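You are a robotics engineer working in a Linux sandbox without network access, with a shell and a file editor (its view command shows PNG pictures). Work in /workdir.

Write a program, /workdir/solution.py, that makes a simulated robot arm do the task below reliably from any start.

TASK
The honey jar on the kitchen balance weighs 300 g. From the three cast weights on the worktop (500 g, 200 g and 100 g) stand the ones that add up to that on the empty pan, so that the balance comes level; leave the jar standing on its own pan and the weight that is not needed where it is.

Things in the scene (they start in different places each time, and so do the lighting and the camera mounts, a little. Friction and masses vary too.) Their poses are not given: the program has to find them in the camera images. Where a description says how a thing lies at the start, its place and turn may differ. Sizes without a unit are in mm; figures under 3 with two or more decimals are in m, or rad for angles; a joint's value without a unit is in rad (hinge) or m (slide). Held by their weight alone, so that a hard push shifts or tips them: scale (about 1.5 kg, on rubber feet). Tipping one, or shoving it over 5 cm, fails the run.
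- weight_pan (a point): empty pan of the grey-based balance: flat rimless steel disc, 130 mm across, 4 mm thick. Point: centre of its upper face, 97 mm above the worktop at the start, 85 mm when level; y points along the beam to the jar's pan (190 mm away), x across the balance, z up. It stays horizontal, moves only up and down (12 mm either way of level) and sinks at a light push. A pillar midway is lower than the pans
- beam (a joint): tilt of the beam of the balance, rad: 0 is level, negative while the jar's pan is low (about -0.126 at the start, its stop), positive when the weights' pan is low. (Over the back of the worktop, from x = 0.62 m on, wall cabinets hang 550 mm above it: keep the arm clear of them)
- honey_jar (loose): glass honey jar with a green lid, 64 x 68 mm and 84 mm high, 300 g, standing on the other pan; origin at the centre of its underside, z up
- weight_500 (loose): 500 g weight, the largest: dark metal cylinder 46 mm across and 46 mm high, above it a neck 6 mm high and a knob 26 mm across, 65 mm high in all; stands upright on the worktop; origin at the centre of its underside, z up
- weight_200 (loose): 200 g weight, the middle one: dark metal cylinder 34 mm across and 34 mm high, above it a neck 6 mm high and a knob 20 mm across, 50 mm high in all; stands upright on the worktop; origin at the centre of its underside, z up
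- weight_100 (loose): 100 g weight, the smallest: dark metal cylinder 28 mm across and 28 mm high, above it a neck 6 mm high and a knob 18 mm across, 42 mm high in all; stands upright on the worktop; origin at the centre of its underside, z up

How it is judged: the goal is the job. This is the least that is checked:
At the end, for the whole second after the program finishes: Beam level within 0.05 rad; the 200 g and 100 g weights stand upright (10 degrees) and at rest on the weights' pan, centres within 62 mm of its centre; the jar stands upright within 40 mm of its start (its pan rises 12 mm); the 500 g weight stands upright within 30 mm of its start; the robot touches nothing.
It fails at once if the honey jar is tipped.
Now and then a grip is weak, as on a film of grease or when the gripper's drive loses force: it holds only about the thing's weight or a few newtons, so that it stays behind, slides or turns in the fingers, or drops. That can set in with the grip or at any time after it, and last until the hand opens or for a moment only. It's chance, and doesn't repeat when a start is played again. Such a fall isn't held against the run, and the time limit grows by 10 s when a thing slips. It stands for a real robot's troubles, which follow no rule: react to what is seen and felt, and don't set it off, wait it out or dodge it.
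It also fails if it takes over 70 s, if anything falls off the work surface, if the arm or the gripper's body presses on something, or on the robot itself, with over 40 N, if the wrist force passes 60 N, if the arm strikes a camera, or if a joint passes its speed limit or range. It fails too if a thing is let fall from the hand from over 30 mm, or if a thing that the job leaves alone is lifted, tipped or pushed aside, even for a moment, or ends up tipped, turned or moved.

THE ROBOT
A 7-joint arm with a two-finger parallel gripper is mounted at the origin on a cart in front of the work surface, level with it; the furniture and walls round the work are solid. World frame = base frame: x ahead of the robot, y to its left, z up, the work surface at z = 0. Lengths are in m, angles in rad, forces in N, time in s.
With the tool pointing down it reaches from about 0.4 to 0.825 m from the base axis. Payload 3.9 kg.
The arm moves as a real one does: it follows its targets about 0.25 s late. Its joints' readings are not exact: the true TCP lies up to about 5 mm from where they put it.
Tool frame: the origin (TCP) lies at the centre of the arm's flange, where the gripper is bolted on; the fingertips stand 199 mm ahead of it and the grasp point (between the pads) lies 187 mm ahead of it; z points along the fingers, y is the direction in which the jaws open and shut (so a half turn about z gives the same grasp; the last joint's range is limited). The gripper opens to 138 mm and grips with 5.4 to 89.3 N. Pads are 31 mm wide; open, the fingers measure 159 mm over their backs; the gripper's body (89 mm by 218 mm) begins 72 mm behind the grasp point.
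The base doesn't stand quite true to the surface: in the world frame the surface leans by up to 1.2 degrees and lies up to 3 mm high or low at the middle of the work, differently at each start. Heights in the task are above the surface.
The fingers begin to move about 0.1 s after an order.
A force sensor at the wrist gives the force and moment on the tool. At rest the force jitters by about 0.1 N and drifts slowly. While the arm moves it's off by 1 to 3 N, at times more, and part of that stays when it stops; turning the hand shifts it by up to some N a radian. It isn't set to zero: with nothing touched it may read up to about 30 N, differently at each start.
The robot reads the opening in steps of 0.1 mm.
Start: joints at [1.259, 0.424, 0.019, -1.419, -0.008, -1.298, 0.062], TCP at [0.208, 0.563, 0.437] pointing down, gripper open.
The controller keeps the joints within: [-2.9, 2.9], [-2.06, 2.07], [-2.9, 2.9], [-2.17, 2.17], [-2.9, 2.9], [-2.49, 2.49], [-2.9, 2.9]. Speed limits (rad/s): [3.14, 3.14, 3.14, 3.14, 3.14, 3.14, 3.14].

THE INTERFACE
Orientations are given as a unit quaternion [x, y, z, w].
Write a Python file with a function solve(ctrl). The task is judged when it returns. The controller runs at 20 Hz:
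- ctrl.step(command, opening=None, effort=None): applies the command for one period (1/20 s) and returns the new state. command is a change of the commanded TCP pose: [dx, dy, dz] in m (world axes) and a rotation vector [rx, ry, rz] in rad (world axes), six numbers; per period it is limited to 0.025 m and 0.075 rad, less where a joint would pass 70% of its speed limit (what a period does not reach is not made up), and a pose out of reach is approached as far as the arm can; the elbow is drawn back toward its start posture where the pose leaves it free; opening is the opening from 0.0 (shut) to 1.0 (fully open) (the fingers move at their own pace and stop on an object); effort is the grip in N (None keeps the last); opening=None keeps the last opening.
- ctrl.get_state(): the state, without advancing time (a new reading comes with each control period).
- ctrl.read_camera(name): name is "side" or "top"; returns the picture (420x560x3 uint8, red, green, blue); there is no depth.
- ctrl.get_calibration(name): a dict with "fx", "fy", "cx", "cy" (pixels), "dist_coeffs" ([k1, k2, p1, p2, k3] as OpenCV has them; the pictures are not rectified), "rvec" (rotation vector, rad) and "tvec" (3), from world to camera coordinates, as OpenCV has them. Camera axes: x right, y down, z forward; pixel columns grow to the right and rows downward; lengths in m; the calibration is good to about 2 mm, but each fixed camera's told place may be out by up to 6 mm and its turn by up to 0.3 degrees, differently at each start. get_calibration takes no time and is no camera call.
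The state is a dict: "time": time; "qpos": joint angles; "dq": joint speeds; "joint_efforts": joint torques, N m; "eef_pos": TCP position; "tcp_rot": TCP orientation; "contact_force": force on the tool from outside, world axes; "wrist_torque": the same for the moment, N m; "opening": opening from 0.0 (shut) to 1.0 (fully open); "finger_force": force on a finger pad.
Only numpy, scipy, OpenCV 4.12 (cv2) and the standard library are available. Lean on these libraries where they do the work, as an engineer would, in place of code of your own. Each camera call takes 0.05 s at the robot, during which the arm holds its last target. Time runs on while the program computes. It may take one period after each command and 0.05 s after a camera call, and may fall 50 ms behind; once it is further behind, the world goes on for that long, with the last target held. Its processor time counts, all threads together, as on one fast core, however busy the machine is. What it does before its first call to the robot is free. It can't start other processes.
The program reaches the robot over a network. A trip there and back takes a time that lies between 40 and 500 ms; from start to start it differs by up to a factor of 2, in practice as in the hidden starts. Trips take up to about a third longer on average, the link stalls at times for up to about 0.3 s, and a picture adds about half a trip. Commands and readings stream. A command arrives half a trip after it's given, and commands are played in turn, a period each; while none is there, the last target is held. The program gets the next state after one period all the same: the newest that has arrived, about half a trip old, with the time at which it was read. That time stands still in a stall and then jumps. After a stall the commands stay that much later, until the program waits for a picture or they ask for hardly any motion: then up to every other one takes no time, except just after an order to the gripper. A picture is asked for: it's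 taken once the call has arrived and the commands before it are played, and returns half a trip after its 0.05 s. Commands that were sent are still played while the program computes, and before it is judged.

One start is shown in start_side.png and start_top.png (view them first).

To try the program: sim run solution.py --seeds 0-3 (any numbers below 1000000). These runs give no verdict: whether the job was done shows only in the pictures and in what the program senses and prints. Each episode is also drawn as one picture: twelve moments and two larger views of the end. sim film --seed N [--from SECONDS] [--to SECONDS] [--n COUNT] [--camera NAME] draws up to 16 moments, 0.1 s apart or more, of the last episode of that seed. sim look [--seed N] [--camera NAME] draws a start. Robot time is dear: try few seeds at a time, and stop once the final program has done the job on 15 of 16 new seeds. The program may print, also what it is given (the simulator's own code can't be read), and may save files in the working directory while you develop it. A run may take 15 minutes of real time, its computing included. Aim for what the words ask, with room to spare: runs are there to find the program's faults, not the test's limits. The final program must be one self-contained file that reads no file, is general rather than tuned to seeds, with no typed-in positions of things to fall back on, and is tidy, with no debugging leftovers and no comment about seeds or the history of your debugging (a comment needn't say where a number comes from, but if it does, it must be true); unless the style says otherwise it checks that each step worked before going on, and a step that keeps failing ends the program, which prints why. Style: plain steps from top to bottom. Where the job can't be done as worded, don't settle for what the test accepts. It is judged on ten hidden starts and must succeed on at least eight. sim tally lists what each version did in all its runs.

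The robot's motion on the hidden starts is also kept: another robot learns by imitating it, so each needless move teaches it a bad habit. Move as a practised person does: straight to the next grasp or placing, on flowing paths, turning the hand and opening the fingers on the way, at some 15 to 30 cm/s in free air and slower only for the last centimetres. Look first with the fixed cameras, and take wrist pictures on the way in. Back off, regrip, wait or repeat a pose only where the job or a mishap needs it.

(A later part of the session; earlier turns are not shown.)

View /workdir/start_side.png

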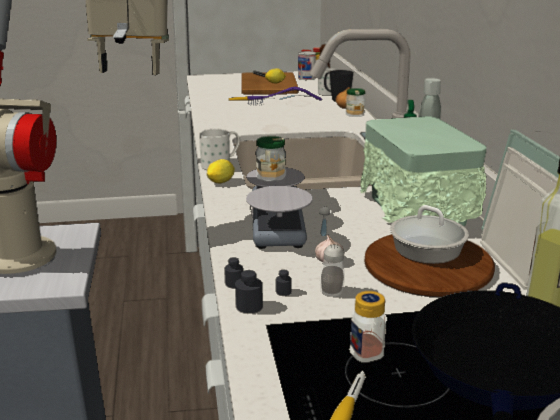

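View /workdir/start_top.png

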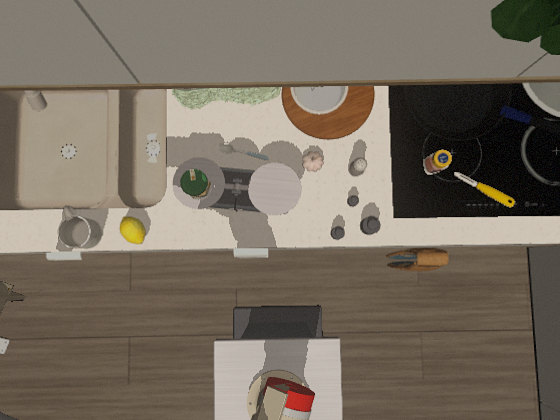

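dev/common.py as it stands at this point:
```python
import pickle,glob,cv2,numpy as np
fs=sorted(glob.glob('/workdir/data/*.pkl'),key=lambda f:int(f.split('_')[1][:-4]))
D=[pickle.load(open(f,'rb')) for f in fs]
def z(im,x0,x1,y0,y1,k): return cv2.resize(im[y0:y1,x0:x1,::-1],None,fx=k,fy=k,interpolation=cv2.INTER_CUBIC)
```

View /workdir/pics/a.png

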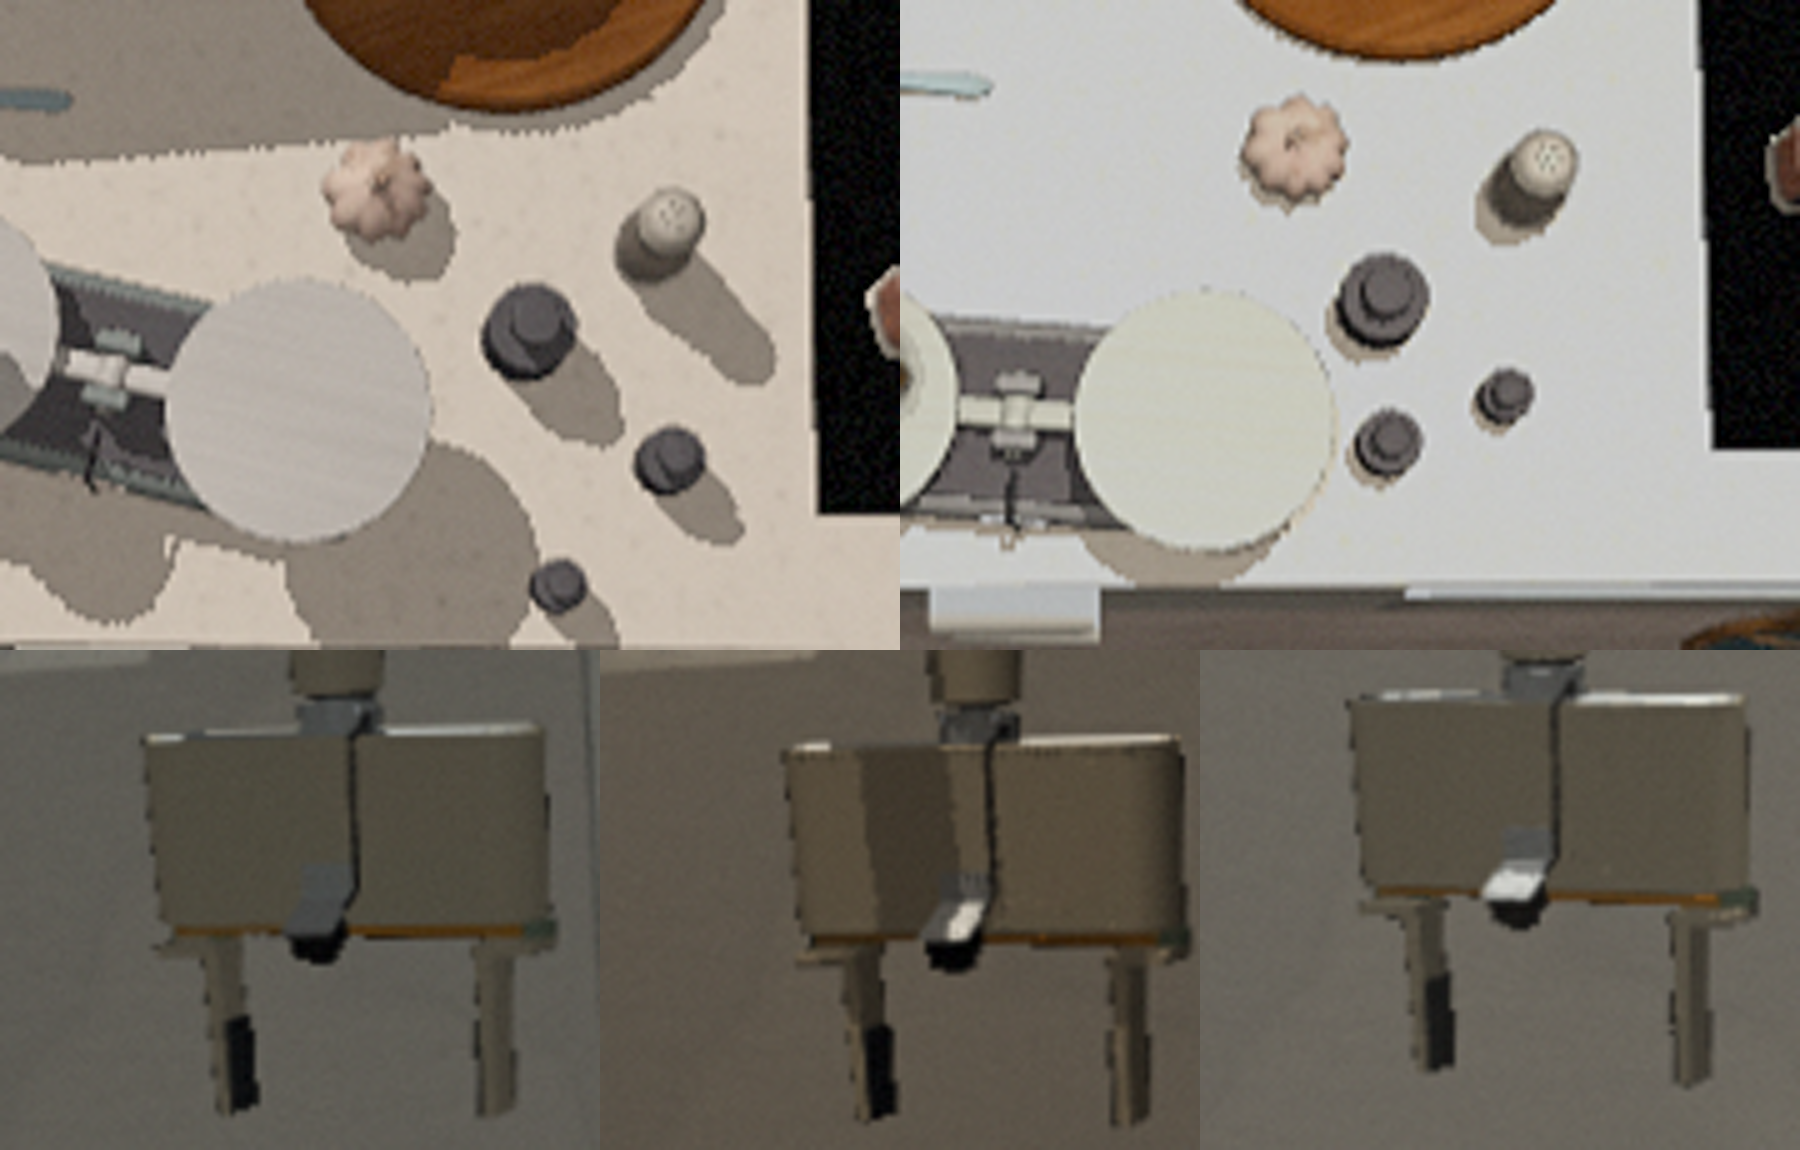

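```bash
cd /workdir; cat > dev/vis.py <<'E'
import itertools
import cv2
import numpy as np
from scipy.optimize import least_squares
from scipy.spatial.transform import Rotation
UP = np.array([0.0, 0.0, 1.0])
# body radius, body height, knob radius, height
WEIGHTS = {500: (0.023, 0.046, 0.013, 0.065), 200: (0.017, 0.034, 0.010, 0.050), 100: (0.014, 0.028, 0.009, 0.042)}
PAN_R=0.065; PAN_HIGH=0.097

def cylinder(radius, low, high):
    a = np.linspace(0, 2 * np.pi, 32, endpoint=False)
    return np.vstack([np.c_[radius * np.cos(a), radius * np.sin(a), np.full(32, z)] for z in (low, high)])

def weight_solids(g):
    r,h,kr,H=WEIGHTS[g]
    return [cylinder(r,0,h),cylinder(kr,h+0.006,H)]

class View:
    def __init__(self, image, cal):
        self.image=image
        self.K=np.array([[cal['fx'],0,cal['cx']],[0,cal['fy'],cal['cy']],[0,0,1]])
        self.dist=np.asarray(cal['dist_coeffs'],float); self.rvec=np.asarray(cal['rvec'],float); self.tvec=np.asarray(cal['tvec'],float)
        self.R=cv2.Rodrigues(self.rvec)[0]; self.centre=-self.R.T@self.tvec
        self.log=np.log(cv2.GaussianBlur(image.astype(np.float32),(0,0),0.6)+20)
        self.grey=self.log.mean(2)
    def project(self,p):
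        return cv2.projectPoints(np.asarray(p,float).reshape(-1,3),self.rvec,self.tvec,self.K,self.dist)[0][:,0]
    def at_height(self,px,z):
        n=cv2.undistortPoints(np.asarray(px,float).reshape(-1,1,2),self.K,self.dist)[:,0]
        d=np.c_[n,np.ones(len(n))]@self.R
        return self.centre+d*((z-self.centre[2])/d[:,2:])
    def outline(self,solids,n=48):
        hulls=[cv2.convexHull(self.project(s).astype(np.float32))[:,0] for s in solids]
        P=[];N=[]
        for i,h in enumerate(hulls):
            e=np.roll(h,-1,0)-h; L=np.linalg.norm(e,axis=1); c=np.r_[0,np.cumsum(L)]
            s=np.arange(0.5,c[-1],1.5); k=np.searchsorted(c,s)-1
            p=h[k]+e[k]*((s-c[k])/L[k])[:,None]; nn=np.c_[e[k,1],-e[k,0]]/L[k,None]
            keep=[all(cv2.pointPolygonTest(o,(float(q[0]),float(q[1])),True)<-0.7 for j,o in enumerate(hulls) if j!=i) for q in p]
            P.append(p[keep]);N.append(nn[keep])
        return np.vstack(P),np.vstack(N)
    def match(self,solids,reach,dark=True,cap=0.4):
        p,n=self.outline(solids)
        best=np.zeros(2)
        for span,step in ((reach,1.0),(1.0,0.2)):
            g=np.arange(-span,span+1e-6,step); sh=best+np.stack(np.meshgrid(g,g),-1).reshape(-1,2)
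            img=self.grey if dark else self.log
            f=lambda q: cv2.remap(img,(sh[:,None]+q).astype(np.float32),None,cv2.INTER_LINEAR,borderMode=cv2.BORDER_REPLICATE)
            d=f(p+n*0.8)-f(p-n*0.8)
            if not dark: d=np.linalg.norm(d,axis=2)
            s=np.tanh(d/cap).mean(1); best=sh[s.argmax()]
        return best,s.max()

def dark_spots(top, radius, count):
    "pixels of round dark spots"
    r=radius*top.K[0,0]/top.centre[2]
    H,W=top.grey.shape
    inner=cv2.blur(top.grey,(3,3))
    tot=np.zeros((H,W),np.float32)
    pad=cv2.copyMakeBorder(top.grey,20,20,20,20,cv2.BORDER_REPLICATE)
    def sh(d): 
        x,y=np.round(d).astype(int)+20
        return pad[y:y+H,x:x+W]
    for a in np.linspace(0,2*np.pi,16,endpoint=False):
        d=np.array([np.cos(a),np.sin(a)])
        tot+=np.minimum(sh(d*(r+2.5))-np.maximum(sh(d*(r-2)),inner),0.4)/16
    ys,xs=np.nonzero((tot==cv2.dilate(tot,np.ones((11,11))))&(tot>0.1))
    o=np.argsort(-tot[ys,xs])[:count]
    return np.c_[xs[o],ys[o]],tot[ys[o],xs[o]]

def find_weights(top,side):
    opts={}
    for g,(r,h,kr,H) in WEIGHTS.items():
        px,sc=dark_spots(top,r,5); opts[g]=[]
        for p,s0 in zip(top.at_height(px,h/2),sc):
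            p[2]=0
            sh,s=top.match([x+p for x in weight_solids(g)],2)
            p=top.at_height(top.project(p)+sh,0)[0]
            sh2,s2=side.match([x+p for x in weight_solids(g)],8)
            opts[g].append((s,s2,s0,p,sh2))
    return opts

def find_lid(top):
    hsv=cv2.cvtColor(top.image,cv2.COLOR_RGB2HSV)
    m=cv2.inRange(hsv,(45,80,40),(85,255,255)).astype(np.float32)/255
    r=0.03*top.K[0,0]/(top.centre[2]-0.157)
    y,x=np.mgrid[-24:25,-24:25]; d=np.hypot(x,y)
    k=(d<r)/(d<r).sum()-((d>r+3)&(d<r+8))/((d>r+3)&(d<r+8)).sum()
    _,s,_,px=cv2.minMaxLoc(cv2.filter2D(m,-1,k.astype(np.float32)))
    return top.at_height(px,0.157)[0],s

def find_pan(top,side,lid):
    a=np.linspace(0,2*np.pi,48,endpoint=False); ring=np.c_[np.cos(a),np.sin(a)]
    r=PAN_R*top.K[0,0]/(top.centre[2]-PAN_HIGH)
    c=top.project([lid[0],lid[1],PAN_HIGH])[0]
    g=np.arange(-100,101.); s=np.stack(np.meshgrid(g,g),-1).reshape(-1,2)
    d=np.linalg.norm(s,axis=1)*PAN_R/r
    s=c+s[abs(d-0.19)<0.035]
    f=lambda rr: cv2.remap(top.log,(s[:,None]+ring*rr).astype(np.float32),None,cv2.INTER_LINEAR)
    i=f(r-1.2)
    sc=np.tanh(np.linalg.norm(f(r+1.2)-i,axis=2)/0.15).mean(1)-np.tanh(np.linalg.norm(f(r-4)-i,axis=2)/0.15).mean(1)
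    p=top.at_height(s[sc.argmax()],PAN_HIGH)[0]
    far=np.linalg.norm(s-s[sc.argmax()],axis=1)>6
    sh,s1=top.match([cylinder(PAN_R,-0.004,0)+p],2,False,0.2)
    p=top.at_height(top.project(p)+sh,PAN_HIGH)[0]
    sh2,s2=side.match([cylinder(PAN_R,-0.004,0)+p],9,False,0.3)
    return p,sc.max(),sc[far].max(),s1,sh2,s2
E
cat > dev/t1.py <<'E'
from common import *
from vis import *
import time
np.set_printoptions(precision=3,suppress=True,linewidth=200)
T=[];S=[]
def draw(v,im,solids,sh,x0,y0,k):
    p,n=v.outline(solids)
    for q in p+sh: cv2.circle(im,tuple(np.round((q-[x0,y0]+0.5)*k-0.5).astype(int)),0,(0,0,255),-1)
for i,d in enumerate(D):
    t=time.process_time()
    top=View(d['top'],d['top_cal']);side=View(d['side'],d['side_cal'])
    o=find_weights(top,side); lid,ls=find_lid(top); pan=find_pan(top,side,lid)
    print(i,'t %.2f'%(time.process_time()-t),'lid',lid,'%.2f'%ls,'pan',pan[0],np.array([pan[1],pan[2],pan[3],pan[5]]),pan[4], '%.3f'%np.linalg.norm((pan[0]-lid)[:2]))
    a=z(d['top'],230,390,130,260,3);b=z(d['side'],200,360,170,340,3)
    for g in o:
        o[g].sort(key=lambda x:-x[0])
        print('   ',g,o[g][0][3],o[g][0][4],' | '.join('%.2f %.2f %.2f'%x[:3] for x in o[g]))
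        so=[x+o[g][0][3] for x in weight_solids(g)]
        draw(top,a,so,0,230,130,3);draw(side,b,so,o[g][0][4],200,170,3)
    so=[cylinder(PAN_R,-0.004,0)+pan[0]];draw(top,a,so,0,230,130,3);draw(side,b,so,pan[4],200,170,3)
    T.append(np.vstack([a,b]))
for j in range(0,len(T)-7,8): cv2.imwrite(f'/workdir/pics/fit{j//8}.png',np.vstack([np.hstack(T[j:j+4]),np.hstack(T[j+4:j+8])]))
E
python3 dev/t1.py
```

View /workdir/pics/fit1.png

```text
0 t 0.17 lid [0.498 0.204 0.157] 0.87 pan [0.448 0.02  0.097] [0.532 0.219 0.799 0.808] [-3. -3.] 0.190
    500 [ 0.425 -0.149  0.   ] [-2.2  1. ] 0.82 0.64 0.39 | 0.58 0.38 0.31 | 0.44 0.12 0.32 | 0.30 0.24 0.27 | 0.30 0.26 0.35
    200 [ 0.447 -0.242  0.   ] [-2.2  2. ] 0.86 0.83 0.40 | 0.86 0.83 0.40 | 0.86 0.83 0.40 | 0.44 0.39 0.40 | 0.44 0.39 0.40
    100 [ 0.509 -0.187  0.   ] [-2.2  1.2] 0.87 0.92 0.40 | 0.87 0.92 0.40 | 0.86 0.92 0.40 | 0.86 0.92 0.40 | 0.86 0.92 0.40
1 t 0.14 lid [0.463 0.198 0.157] 0.89 pan [0.507 0.014 0.097] [0.521 0.2   0.813 0.701] [5.4 3. ] 0.189
    500 [ 0.437 -0.13   0.   ] [5.  3.4] 0.80 0.69 0.38 | 0.44 0.17 0.39 | 0.34 0.33 0.33 | 0.24 0.24 0.33 | 0.13 0.28 0.30
    200 [ 0.534 -0.16   0.   ] [5.6 4.6] 0.83 0.80 0.40 | 0.49 0.39 0.40 | 0.49 0.39 0.40 | 0.49 0.29 0.36 | 0.41 0.28 0.36
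    100 [ 0.419 -0.26   0.   ] [5.2 3.8] 0.83 0.85 0.40 | 0.83 0.85 0.40 | 0.83 0.85 0.40 | 0.83 0.85 0.40 | 0.55 0.62 0.37
2 t 0.13 lid [0.487 0.215 0.157] 0.85 pan [0.506 0.021 0.097] [0.45  0.184 0.738 0.759] [0.4 1.4] 0.194
    500 [ 0.449 -0.249  0.   ] [1.2 3.4] 0.85 0.67 0.40 | 0.85 0.67 0.40 | 0.56 0.37 0.29 | 0.42 0.23 0.31 | 0.16 0.36 0.30
    200 [ 0.451 -0.125  0.   ] [1.8 3.6] 0.84 0.56 0.40 | 0.39 0.37 0.40 | 0.39 0.37 0.40 | 0.39 0.37 0.40 | 0.39 0.37 0.40
    100 [ 0.544 -0.249  0.   ] [0.8 2.4] 0.86 0.87 0.40 | 0.86 0.87 0.40 | 0.86 0.87 0.40 | 0.86 0.87 0.40 | 0.67 0.64 0.40
3 t 0.13 lid [0.524 0.19  0.157] 0.86 pan [0.498 0.007 0.097] [0.501 0.208 0.835 0.849] [-2.4 -1.8] 0.185
    500 [ 0.429 -0.24   0.   ] [-1.4  7.6] 0.80 0.79 0.34 | 0.40 0.43 0.32 | 0.36 0.09 0.27 | 0.34 0.29 0.32 | 0.33 0.14 0.28
    200 [ 0.788 -0.036  0.   ] [ 0.8 -5.4] 0.60 0.11 0.37 | 0.53 0.45 0.40 | 0.53 0.45 0.40 | 0.53 0.45 0.40 | 0.53 0.45 0.40
    100 [ 0.497 -0.208  0.   ] [-1.4  3.6] 0.85 0.85 0.40 | 0.55 0.32 0.35 | 0.54 0.13 0.37 | 0.46 0.38 0.37 | 0.44 0.01 0.37
4 t 0.14 lid [0.502 0.236 0.157] 0.87 pan [0.471 0.043 0.097] [0.46  0.202 0.666 0.729] [-0.2 -1.8] 0.195
    500 [ 0.426 -0.249  0.   ] [ 3.  -0.2] 0.82 0.75 0.40 | 0.82 0.75 0.40 | 0.82 0.75 0.40 | 0.29 0.30 0.32 | 0.17 0.30 0.32
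    200 [ 0.515 -0.211  0.   ] [3.2 0.2] 0.83 0.88 0.40 | 0.83 0.88 0.40 | 0.83 0.89 0.40 | 0.83 0.88 0.40 | 0.40 0.33 0.40
    100 [ 0.462 -0.159  0.   ] [ 2.6 -0. ] 0.83 0.67 0.40 | 0.83 0.68 0.40 | 0.83 0.67 0.40 | 0.83 0.67 0.40 | 0.83 0.67 0.40
5 t 0.13 lid [0.514 0.227 0.157] 0.87 pan [0.508 0.046 0.097] [0.302 0.191 0.566 0.734] [-3.8 -3.8] 0.181
    500 [ 0.516 -0.186  0.   ] [-0.2  0.8] 0.83 0.84 0.40 | 0.47 0.38 0.30 | 0.38 0.11 0.28 | 0.32 0.33 0.28 | 0.31 0.30 0.34
    200 [ 0.42  -0.224  0.   ] [-0.8  1.4] 0.83 0.88 0.40 | 0.51 0.39 0.36 | 0.46 0.37 0.40 | 0.46 0.37 0.40 | 0.44 0.28 0.34
    100 [ 0.469 -0.139  0.   ] [-0.6  0.2] 0.85 0.89 0.40 | 0.85 0.89 0.40 | 0.85 0.89 0.40 | 0.85 0.89 0.40 | 0.85 0.89 0.40
6 t 0.13 lid [0.46  0.249 0.157] 0.82 pan [0.454 0.055 0.097] [0.424 0.214 0.619 0.702] [ 0.4 -3. ] 0.194
    500 [ 0.437 -0.068  0.   ] [ 2.  -0.8] 0.71 0.53 0.38 | 0.26 0.47 0.28 | 0.26 0.19 0.29 | 0.25 0.18 0.28 | 0.20 0.32 0.30
    200 [ 0.423 -0.157  0.   ] [ 1.6 -5.4] 0.73 0.61 0.40 | 0.73 0.61 0.40 | 0.40 0.28 0.34 | 0.38 0.40 0.40 | 0.38 0.40 0.40
    100 [ 0.472 -0.236  0.   ] [ 1.2 -3.2] 0.76 0.89 0.40 | 0.75 0.89 0.40 | 0.75 0.89 0.40 | 0.48 0.74 0.37 | 0.38 0.44 0.35
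7 t 0.13 lid [0.56  0.235 0.157] 0.86 pan [0.529 0.042 0.097] [0.415 0.178 0.716 0.685] [-4.8 -2.2] 0.195
    500 [ 0.458 -0.139  0.   ] [-3.2  0.8] 0.84 0.63 0.40 | 0.84 0.63 0.40 | 0.46 0.26 0.33 | 0.29 0.29 0.34 | 0.16 0.39 0.32
    200 [ 0.467 -0.222  0.   ] [-4.  -0.4] 0.86 0.59 0.40 | 0.86 0.59 0.40 | 0.41 0.37 0.40 | 0.41 0.37 0.40 | 0.41 0.37 0.40
    100 [ 0.567 -0.236  0.   ] [-4.   0.8] 0.89 0.61 0.40 | 0.89 0.61 0.40 | 0.89 0.61 0.40 | 0.89 0.60 0.40 | 0.88 0.61 0.40
8 t 0.13 lid [0.515 0.166 0.157] 0.85 pan [ 0.543 -0.011  0.097] [0.38  0.191 0.655 0.764] [2.8 2. ] 0.179
    500 [ 0.435 -0.171  0.   ] [2.4 2.8] 0.85 0.79 0.40 | 0.85 0.79 0.40 | 0.85 0.79 0.40 | 0.32 0.06 0.30 | 0.25 0.27 0.31
    200 [ 0.491 -0.221  0.   ] [2.2 2.4] 0.86 0.88 0.40 | 0.86 0.88 0.40 | 0.86 0.88 0.40 | 0.86 0.88 0.40 | 0.86 0.88 0.40
    100 [ 0.421 -0.238  0.   ] [1.8 1.6] 0.84 0.56 0.40 | 0.84 0.56 0.40 | 0.84 0.56 0.40 | 0.84 0.56 0.40 | 0.84 0.56 0.40
9 t 0.13 lid [0.532 0.159 0.157] 0.84 pan [ 0.55  -0.018  0.097] [0.367 0.257 0.619 0.735] [-7.6 -1.4] 0.178
    500 [ 0.435 -0.158  0.   ] [-6.2  0.2] 0.81 0.74 0.39 | 0.38 0.11 0.28 | 0.31 0.27 0.35 | 0.31 0.25 0.34 | 0.19 0.30 0.31
    200 [ 0.506 -0.2    0.   ] [-6.4  0.8] 0.85 0.82 0.40 | 0.85 0.82 0.40 | 0.85 0.82 0.40 | 0.46 0.42 0.40 | 0.46 0.42 0.40
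    100 [ 0.444 -0.25   0.   ] [-6.6 -0.2] 0.86 0.67 0.40 | 0.86 0.67 0.40 | 0.86 0.67 0.40 | 0.86 0.67 0.40 | 0.85 0.67 0.40
10 t 0.14 lid [0.528 0.178 0.157] 0.78 pan [ 0.487 -0.006  0.097] [0.509 0.185 0.643 0.619] [-1.4 -3.8] 0.188
    500 [ 0.451 -0.146  0.   ] [-1.2 -3.2] 0.71 0.46 0.37 | 0.38 0.18 0.29 | 0.38 0.10 0.30 | 0.32 0.23 0.34 | 0.21 0.30 0.30
    200 [ 0.47  -0.233  0.   ] [-1.2 -2.4] 0.78 0.59 0.40 | 0.78 0.59 0.40 | 0.44 0.40 0.40 | 0.44 0.40 0.40 | 0.44 0.40 0.40
    100 [ 0.576 -0.179  0.   ] [-0.8 -1.8] 0.81 0.68 0.40 | 0.81 0.68 0.40 | 0.81 0.68 0.40 | 0.81 0.68 0.40 | 0.81 0.68 0.40
11 t 0.14 lid [0.518 0.158 0.157] 0.83 pan [ 0.482 -0.036  0.097] [0.371 0.228 0.743 0.634] [ 4.8 -3. ] 0.198
    500 [ 0.532 -0.156  0.   ] [ 4.6 -1.6] 0.85 0.74 0.40 | 0.42 0.36 0.28 | 0.36 0.14 0.30 | 0.30 0.24 0.33 | 0.13 0.22 0.28
    200 [ 0.467 -0.228  0.   ] [ 4.8 -1.4] 0.84 0.70 0.40 | 0.46 0.29 0.34 | 0.45 0.19 0.34 | 0.35 0.26 0.38 | 0.34 0.11 0.34
    100 [ 0.403 -0.171  0.   ] [ 4.4 -1.2] 0.77 0.54 0.39 | 0.71 0.48 0.38 | 0.46 0.39 0.37 | 0.44 0.22 0.36 | 0.35 0.25 0.36
12 t 0.14 lid [0.486 0.259 0.157] 0.86 pan [0.466 0.067 0.097] [0.325 0.214 0.581 0.735] [-5.2  0.6] 0.193
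    500 [ 0.432 -0.157  0.   ] [-3.4  0.4] 0.81 0.88 0.40 | 0.49 0.40 0.29 | 0.45 0.14 0.30 | 0.32 0.17 0.29 | 0.30 0.30 0.30
    200 [ 0.523 -0.15   0.   ] [-3.4 -0.2] 0.83 0.90 0.40 | 0.83 0.90 0.40 | 0.83 0.90 0.40 | 0.83 0.90 0.40 | 0.40 0.36 0.40
    100 [ 0.411 -0.274  0.   ] [-2.8 -0. ] 0.84 0.84 0.40 | 0.84 0.84 0.40 | 0.84 0.84 0.40 | 0.84 0.84 0.40 | 0.84 0.84 0.40
13 t 0.14 lid [0.501 0.177 0.157] 0.74 pan [ 0.492 -0.022  0.097] [0.422 0.224 0.586 0.613] [-2.4 -2.6] 0.200
    500 [ 0.445 -0.235  0.   ] [-3.8 -0.2] 0.75 0.68 0.37 | 0.50 0.30 0.29 | 0.27 0.38 0.32 | 0.22 0.14 0.27 | 0.12 0.33 0.26
    200 [ 0.438 -0.128  0.   ] [-2.4  3. ] 0.73 0.44 0.40 | 0.40 0.37 0.40 | 0.39 0.37 0.40 | 0.38 0.36 0.32 | 0.32 0.18 0.31
    100 [ 0.533 -0.221  0.   ] [-3.   0.8] 0.78 0.87 0.40 | 0.78 0.87 0.40 | 0.78 0.87 0.40 | 0.78 0.87 0.40 | 0.46 0.51 0.38
14 t 0.14 lid [0.493 0.182 0.157] 0.88 pan [ 0.522 -0.005  0.097] [0.386 0.265 0.755 0.793] [-0.  3.] 0.189
    500 [ 0.552 -0.231  0.   ] [-0.4  3.2] 0.82 0.86 0.39 | 0.43 0.18 0.30 | 0.38 0.10 0.30 | 0.37 0.34 0.39 | 0.36 0.23 0.29
    200 [ 0.479 -0.23   0.   ] [-0.6  3.4] 0.82 0.89 0.39 | 0.51 0.36 0.40 | 0.51 0.36 0.40 | 0.51 0.36 0.40 | 0.51 0.36 0.40
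    100 [ 0.453 -0.106  0.   ] [-0.6  3.6] 0.86 0.90 0.40 | 0.86 0.90 0.40 | 0.86 0.90 0.40 | 0.86 0.90 0.40 | 0.86 0.90 0.40
15 t 0.14 lid [0.476 0.139 0.157] 0.87 pan [ 0.455 -0.043  0.097] [0.433 0.219 0.608 0.68 ] [ 1.6 -3. ] 0.183
    500 [ 0.524 -0.136  0.   ] [ 1.8 -1.6] 0.85 0.91 0.40 | 0.51 0.43 0.29 | 0.41 0.12 0.29 | 0.29 0.27 0.30 | 0.17 0.33 0.28
    200 [ 0.45  -0.139  0.   ] [ 2.  -2.2] 0.84 0.54 0.40 | 0.84 0.54 0.40 | 0.83 0.54 0.40 | 0.83 0.54 0.40 | 0.46 0.35 0.40
    100 [ 0.476 -0.202  0.   ] [ 1.8 -2. ] 0.86 0.89 0.40 | 0.86 0.89 0.40 | 0.86 0.89 0.40 | 0.86 0.89 0.40 | 0.62 0.73 0.40
16 t 0.14 lid [0.482 0.212 0.157] 0.70 pan [0.442 0.028 0.097] [0.374 0.18  0.517 0.789] [0.2 1.8] 0.189
    500 [ 0.455 -0.147  0.   ] [0.6 3.4] 0.68 0.76 0.37 | 0.41 0.37 0.28 | 0.26 0.27 0.32 | 0.25 0.12 0.29 | 0.13 0.31 0.29
    200 [ 0.487 -0.224  0.   ] [0.6 5.2] 0.71 0.88 0.39 | 0.43 0.44 0.34 | 0.42 0.19 0.28 | 0.38 0.34 0.39 | 0.30 0.21 0.29
    100 [ 0.418 -0.2    0.   ] [0.2 5. ] 0.72 0.73 0.40 | 0.46 0.80 0.32 | 0.41 0.41 0.35 | 0.35 0.32 0.30 | 0.28 0.32 0.30
17 t 0.13 lid [0.466 0.216 0.157] 0.84 pan [0.453 0.023 0.097] [0.5   0.314 0.725 0.703] [-0.   1.4] 0.194
    500 [ 0.418 -0.155  0.   ] [1.2 4. ] 0.76 0.69 0.40 | 0.37 0.32 0.31 | 0.30 0.40 0.37 | 0.27 0.14 0.30 | 0.19 0.13 0.31
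    200 [ 0.556 -0.212  0.   ] [1.8 4. ] 0.78 0.82 0.39 | 0.43 0.49 0.40 | 0.43 0.49 0.40 | 0.43 0.49 0.40 | 0.43 0.49 0.40
    100 [ 0.427 -0.232  0.   ] [1.6 4. ] 0.83 0.65 0.40 | 0.83 0.65 0.40 | 0.83 0.65 0.40 | 0.83 0.65 0.40 | 0.83 0.65 0.40
18 t 0.13 lid [0.512 0.224 0.157] 0.85 pan [0.473 0.044 0.097] [0.407 0.263 0.739 0.731] [-3.2 -3. ] 0.184
    500 [ 0.428 -0.126  0.   ] [-2.4 -0.8] 0.86 0.75 0.40 | 0.86 0.75 0.40 | 0.86 0.75 0.40 | 0.25 0.24 0.31 | 0.24 0.34 0.32
    200 [ 0.559 -0.24   0.   ] [-2. -2.] 0.84 0.69 0.40 | 0.84 0.69 0.40 | 0.84 0.69 0.40 | 0.84 0.69 0.40 | 0.84 0.69 0.40
    100 [ 0.47  -0.191  0.   ] [-2.  -1.2] 0.85 0.90 0.40 | 0.85 0.90 0.40 | 0.85 0.90 0.40 | 0.85 0.90 0.40 | 0.85 0.90 0.40
19 t 0.13 lid [0.498 0.174 0.157] 0.70 pan [ 0.46  -0.008  0.097] [0.385 0.194 0.569 0.712] [-3.2  1.4] 0.186
    500 [ 0.433 -0.104  0.   ] [-1.6  3.4] 0.79 0.49 0.40 | 0.55 0.23 0.31 | 0.41 0.11 0.29 | 0.34 0.30 0.35 | 0.29 0.19 0.31
    200 [ 0.525 -0.201  0.   ] [-1.4  3.6] 0.85 0.90 0.40 | 0.85 0.90 0.40 | 0.85 0.90 0.40 | 0.85 0.90 0.40 | 0.85 0.90 0.40
    100 [ 0.435 -0.249  0.   ] [-1.6  5. ] 0.85 0.88 0.40 | 0.85 0.88 0.40 | 0.85 0.88 0.40 | 0.85 0.88 0.40 | 0.85 0.88 0.40
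```

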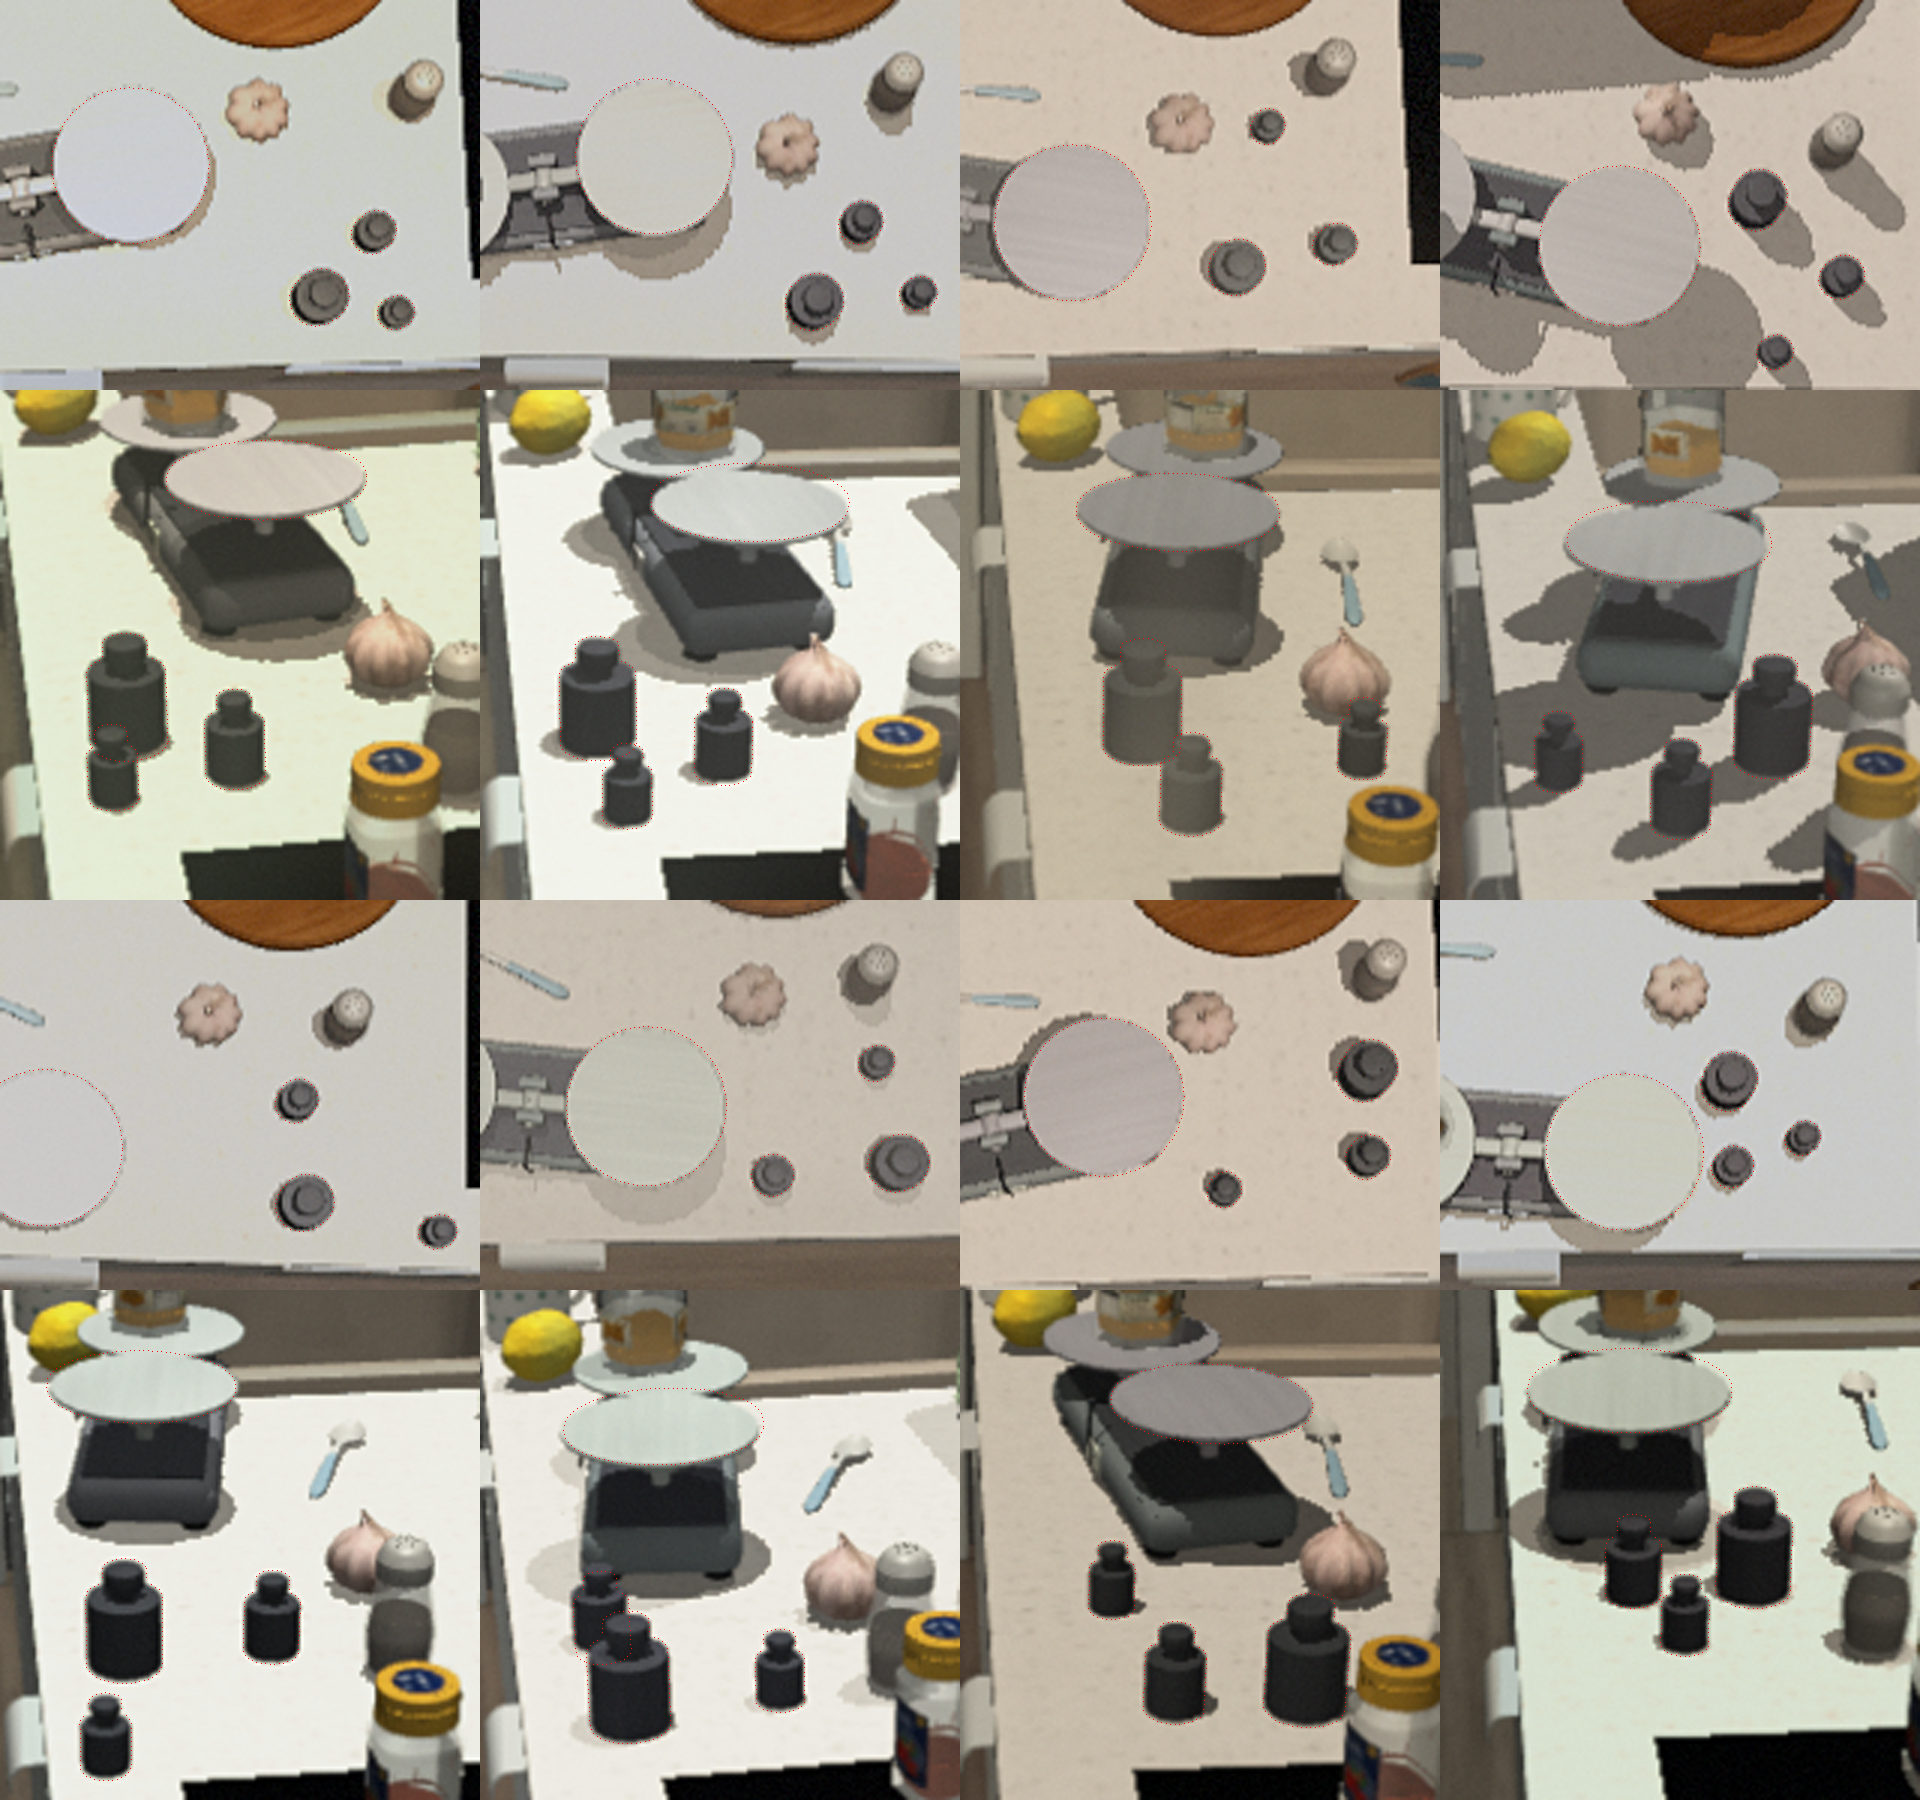

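```bash
cd /workdir; mkdir -p ex; cat dev/vis.py > dev/explore.py; cat >> dev/explore.py <<'E'
import pickle,time
from scipy.interpolate import BSpline
def down(yaw): return Rotation.from_euler('z',yaw)*Rotation.from_euler('x',np.pi)
def solve(ctrl):
    st=ctrl.get_state(); log=[]; shots=[]
    cal={n:ctrl.get_calibration(n) for n in('top','side')}
    def shot():
        s0=ctrl.get_state()
        d={n:ctrl.read_camera(n) for n in cal}; d['state']=ctrl.get_state(); d['s0']=s0; shots.append(d); return d
    d=shot()
    top=View(d['top'],cal['top']);side=View(d['side'],cal['side'])
    o=find_weights(top,side); w=max(o[200],key=lambda x:x[0])[3]
    cur={'p':st['eef_pos'].copy(),'R':Rotation.from_quat(st['tcp_rot'])}
    def step(p,R,op=None):
        s=ctrl.step(np.r_[p-cur['p'],(R*cur['R'].inv()).as_rotvec()],op); cur['p']=p;cur['R']=R; log.append((p,R.as_quat(),s))
    def go(pts,yaw,op=None,hold=14):
        P=np.vstack([cur['p']]+[np.array(p)+[0,0,0.199] for p in pts]); k=min(3,len(P)-1)
        sp=BSpline(np.r_[[0]*k,np.linspace(0,1,len(P)-k+1),[1]*k],P,k)(np.linspace(0,1,200))
        s=np.r_[0,np.cumsum(np.linalg.norm(np.diff(sp,axis=0),axis=1))]
        R0=cur['R']; rv=(down(yaw)*R0.inv()).as_rotvec()
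        n=int(max(s[-1]/0.2,np.linalg.norm(rv)/0.7,0.6)*20)
        for u in np.arange(1,n+1)/n:
            u=u*u*(3-2*u)
            step(np.array([np.interp(u*s[-1],s,sp[:,i]) for i in range(3)]),Rotation.from_rotvec(rv*u)*R0,op)
        for i in range(hold): step(cur['p'],cur['R'])
    go([[0.48,0.3,0.23],[0.48,0,0.23],w+[0,0,0.2],w+[0,0,0.09]],np.pi/2,0.5); shot()
    go([w+[0,0,0.09]],np.pi/4,0.5); shot()
    go([w+[0,0,0.09]],0,0.5); shot()
    go([w+[0,0,0.09]],-np.pi/4,0.5); shot()
    go([w+[0,0,0.09]],-np.pi/2,1.0); shot()
    pickle.dump(dict(cal=cal,shots=shots,log=log,w=w),open('/workdir/ex/%d.pkl'%time.time_ns(),'wb'))
E
sim run dev/explore.py --seeds 0; sim run dev/explore.py --seeds 9; ls ex pics
```

```text
seed 0: ran (16.06 s, 0.07 s of it while the program computed)
  peaks (forces smoothed over 0.04 s; joint_speed as a share of its limit): {'wrist_N': 1.96, 'joint_speed': 0.29}
seed 0 drawn, picture: /workdir/pics/film_21_0.png
1 run
seed 9: ran (16.12 s, 0.06 s of it while the program computed)
  peaks (forces smoothed over 0.04 s; joint_speed as a share of its limit): {'wrist_N': 1.06, 'joint_speed': 0.29}
seed 9 drawn, picture: /workdir/pics/film_22_9.png
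1 run
ex:
1799219346302681656.pkl
1799219377683157521.pkl

pics:
a.png
film_21_0.png
film_22_9.png
fit0.png
fit1.png
look_1.png
look_2.png
look_3.png
m_side.png
m_top.png
```

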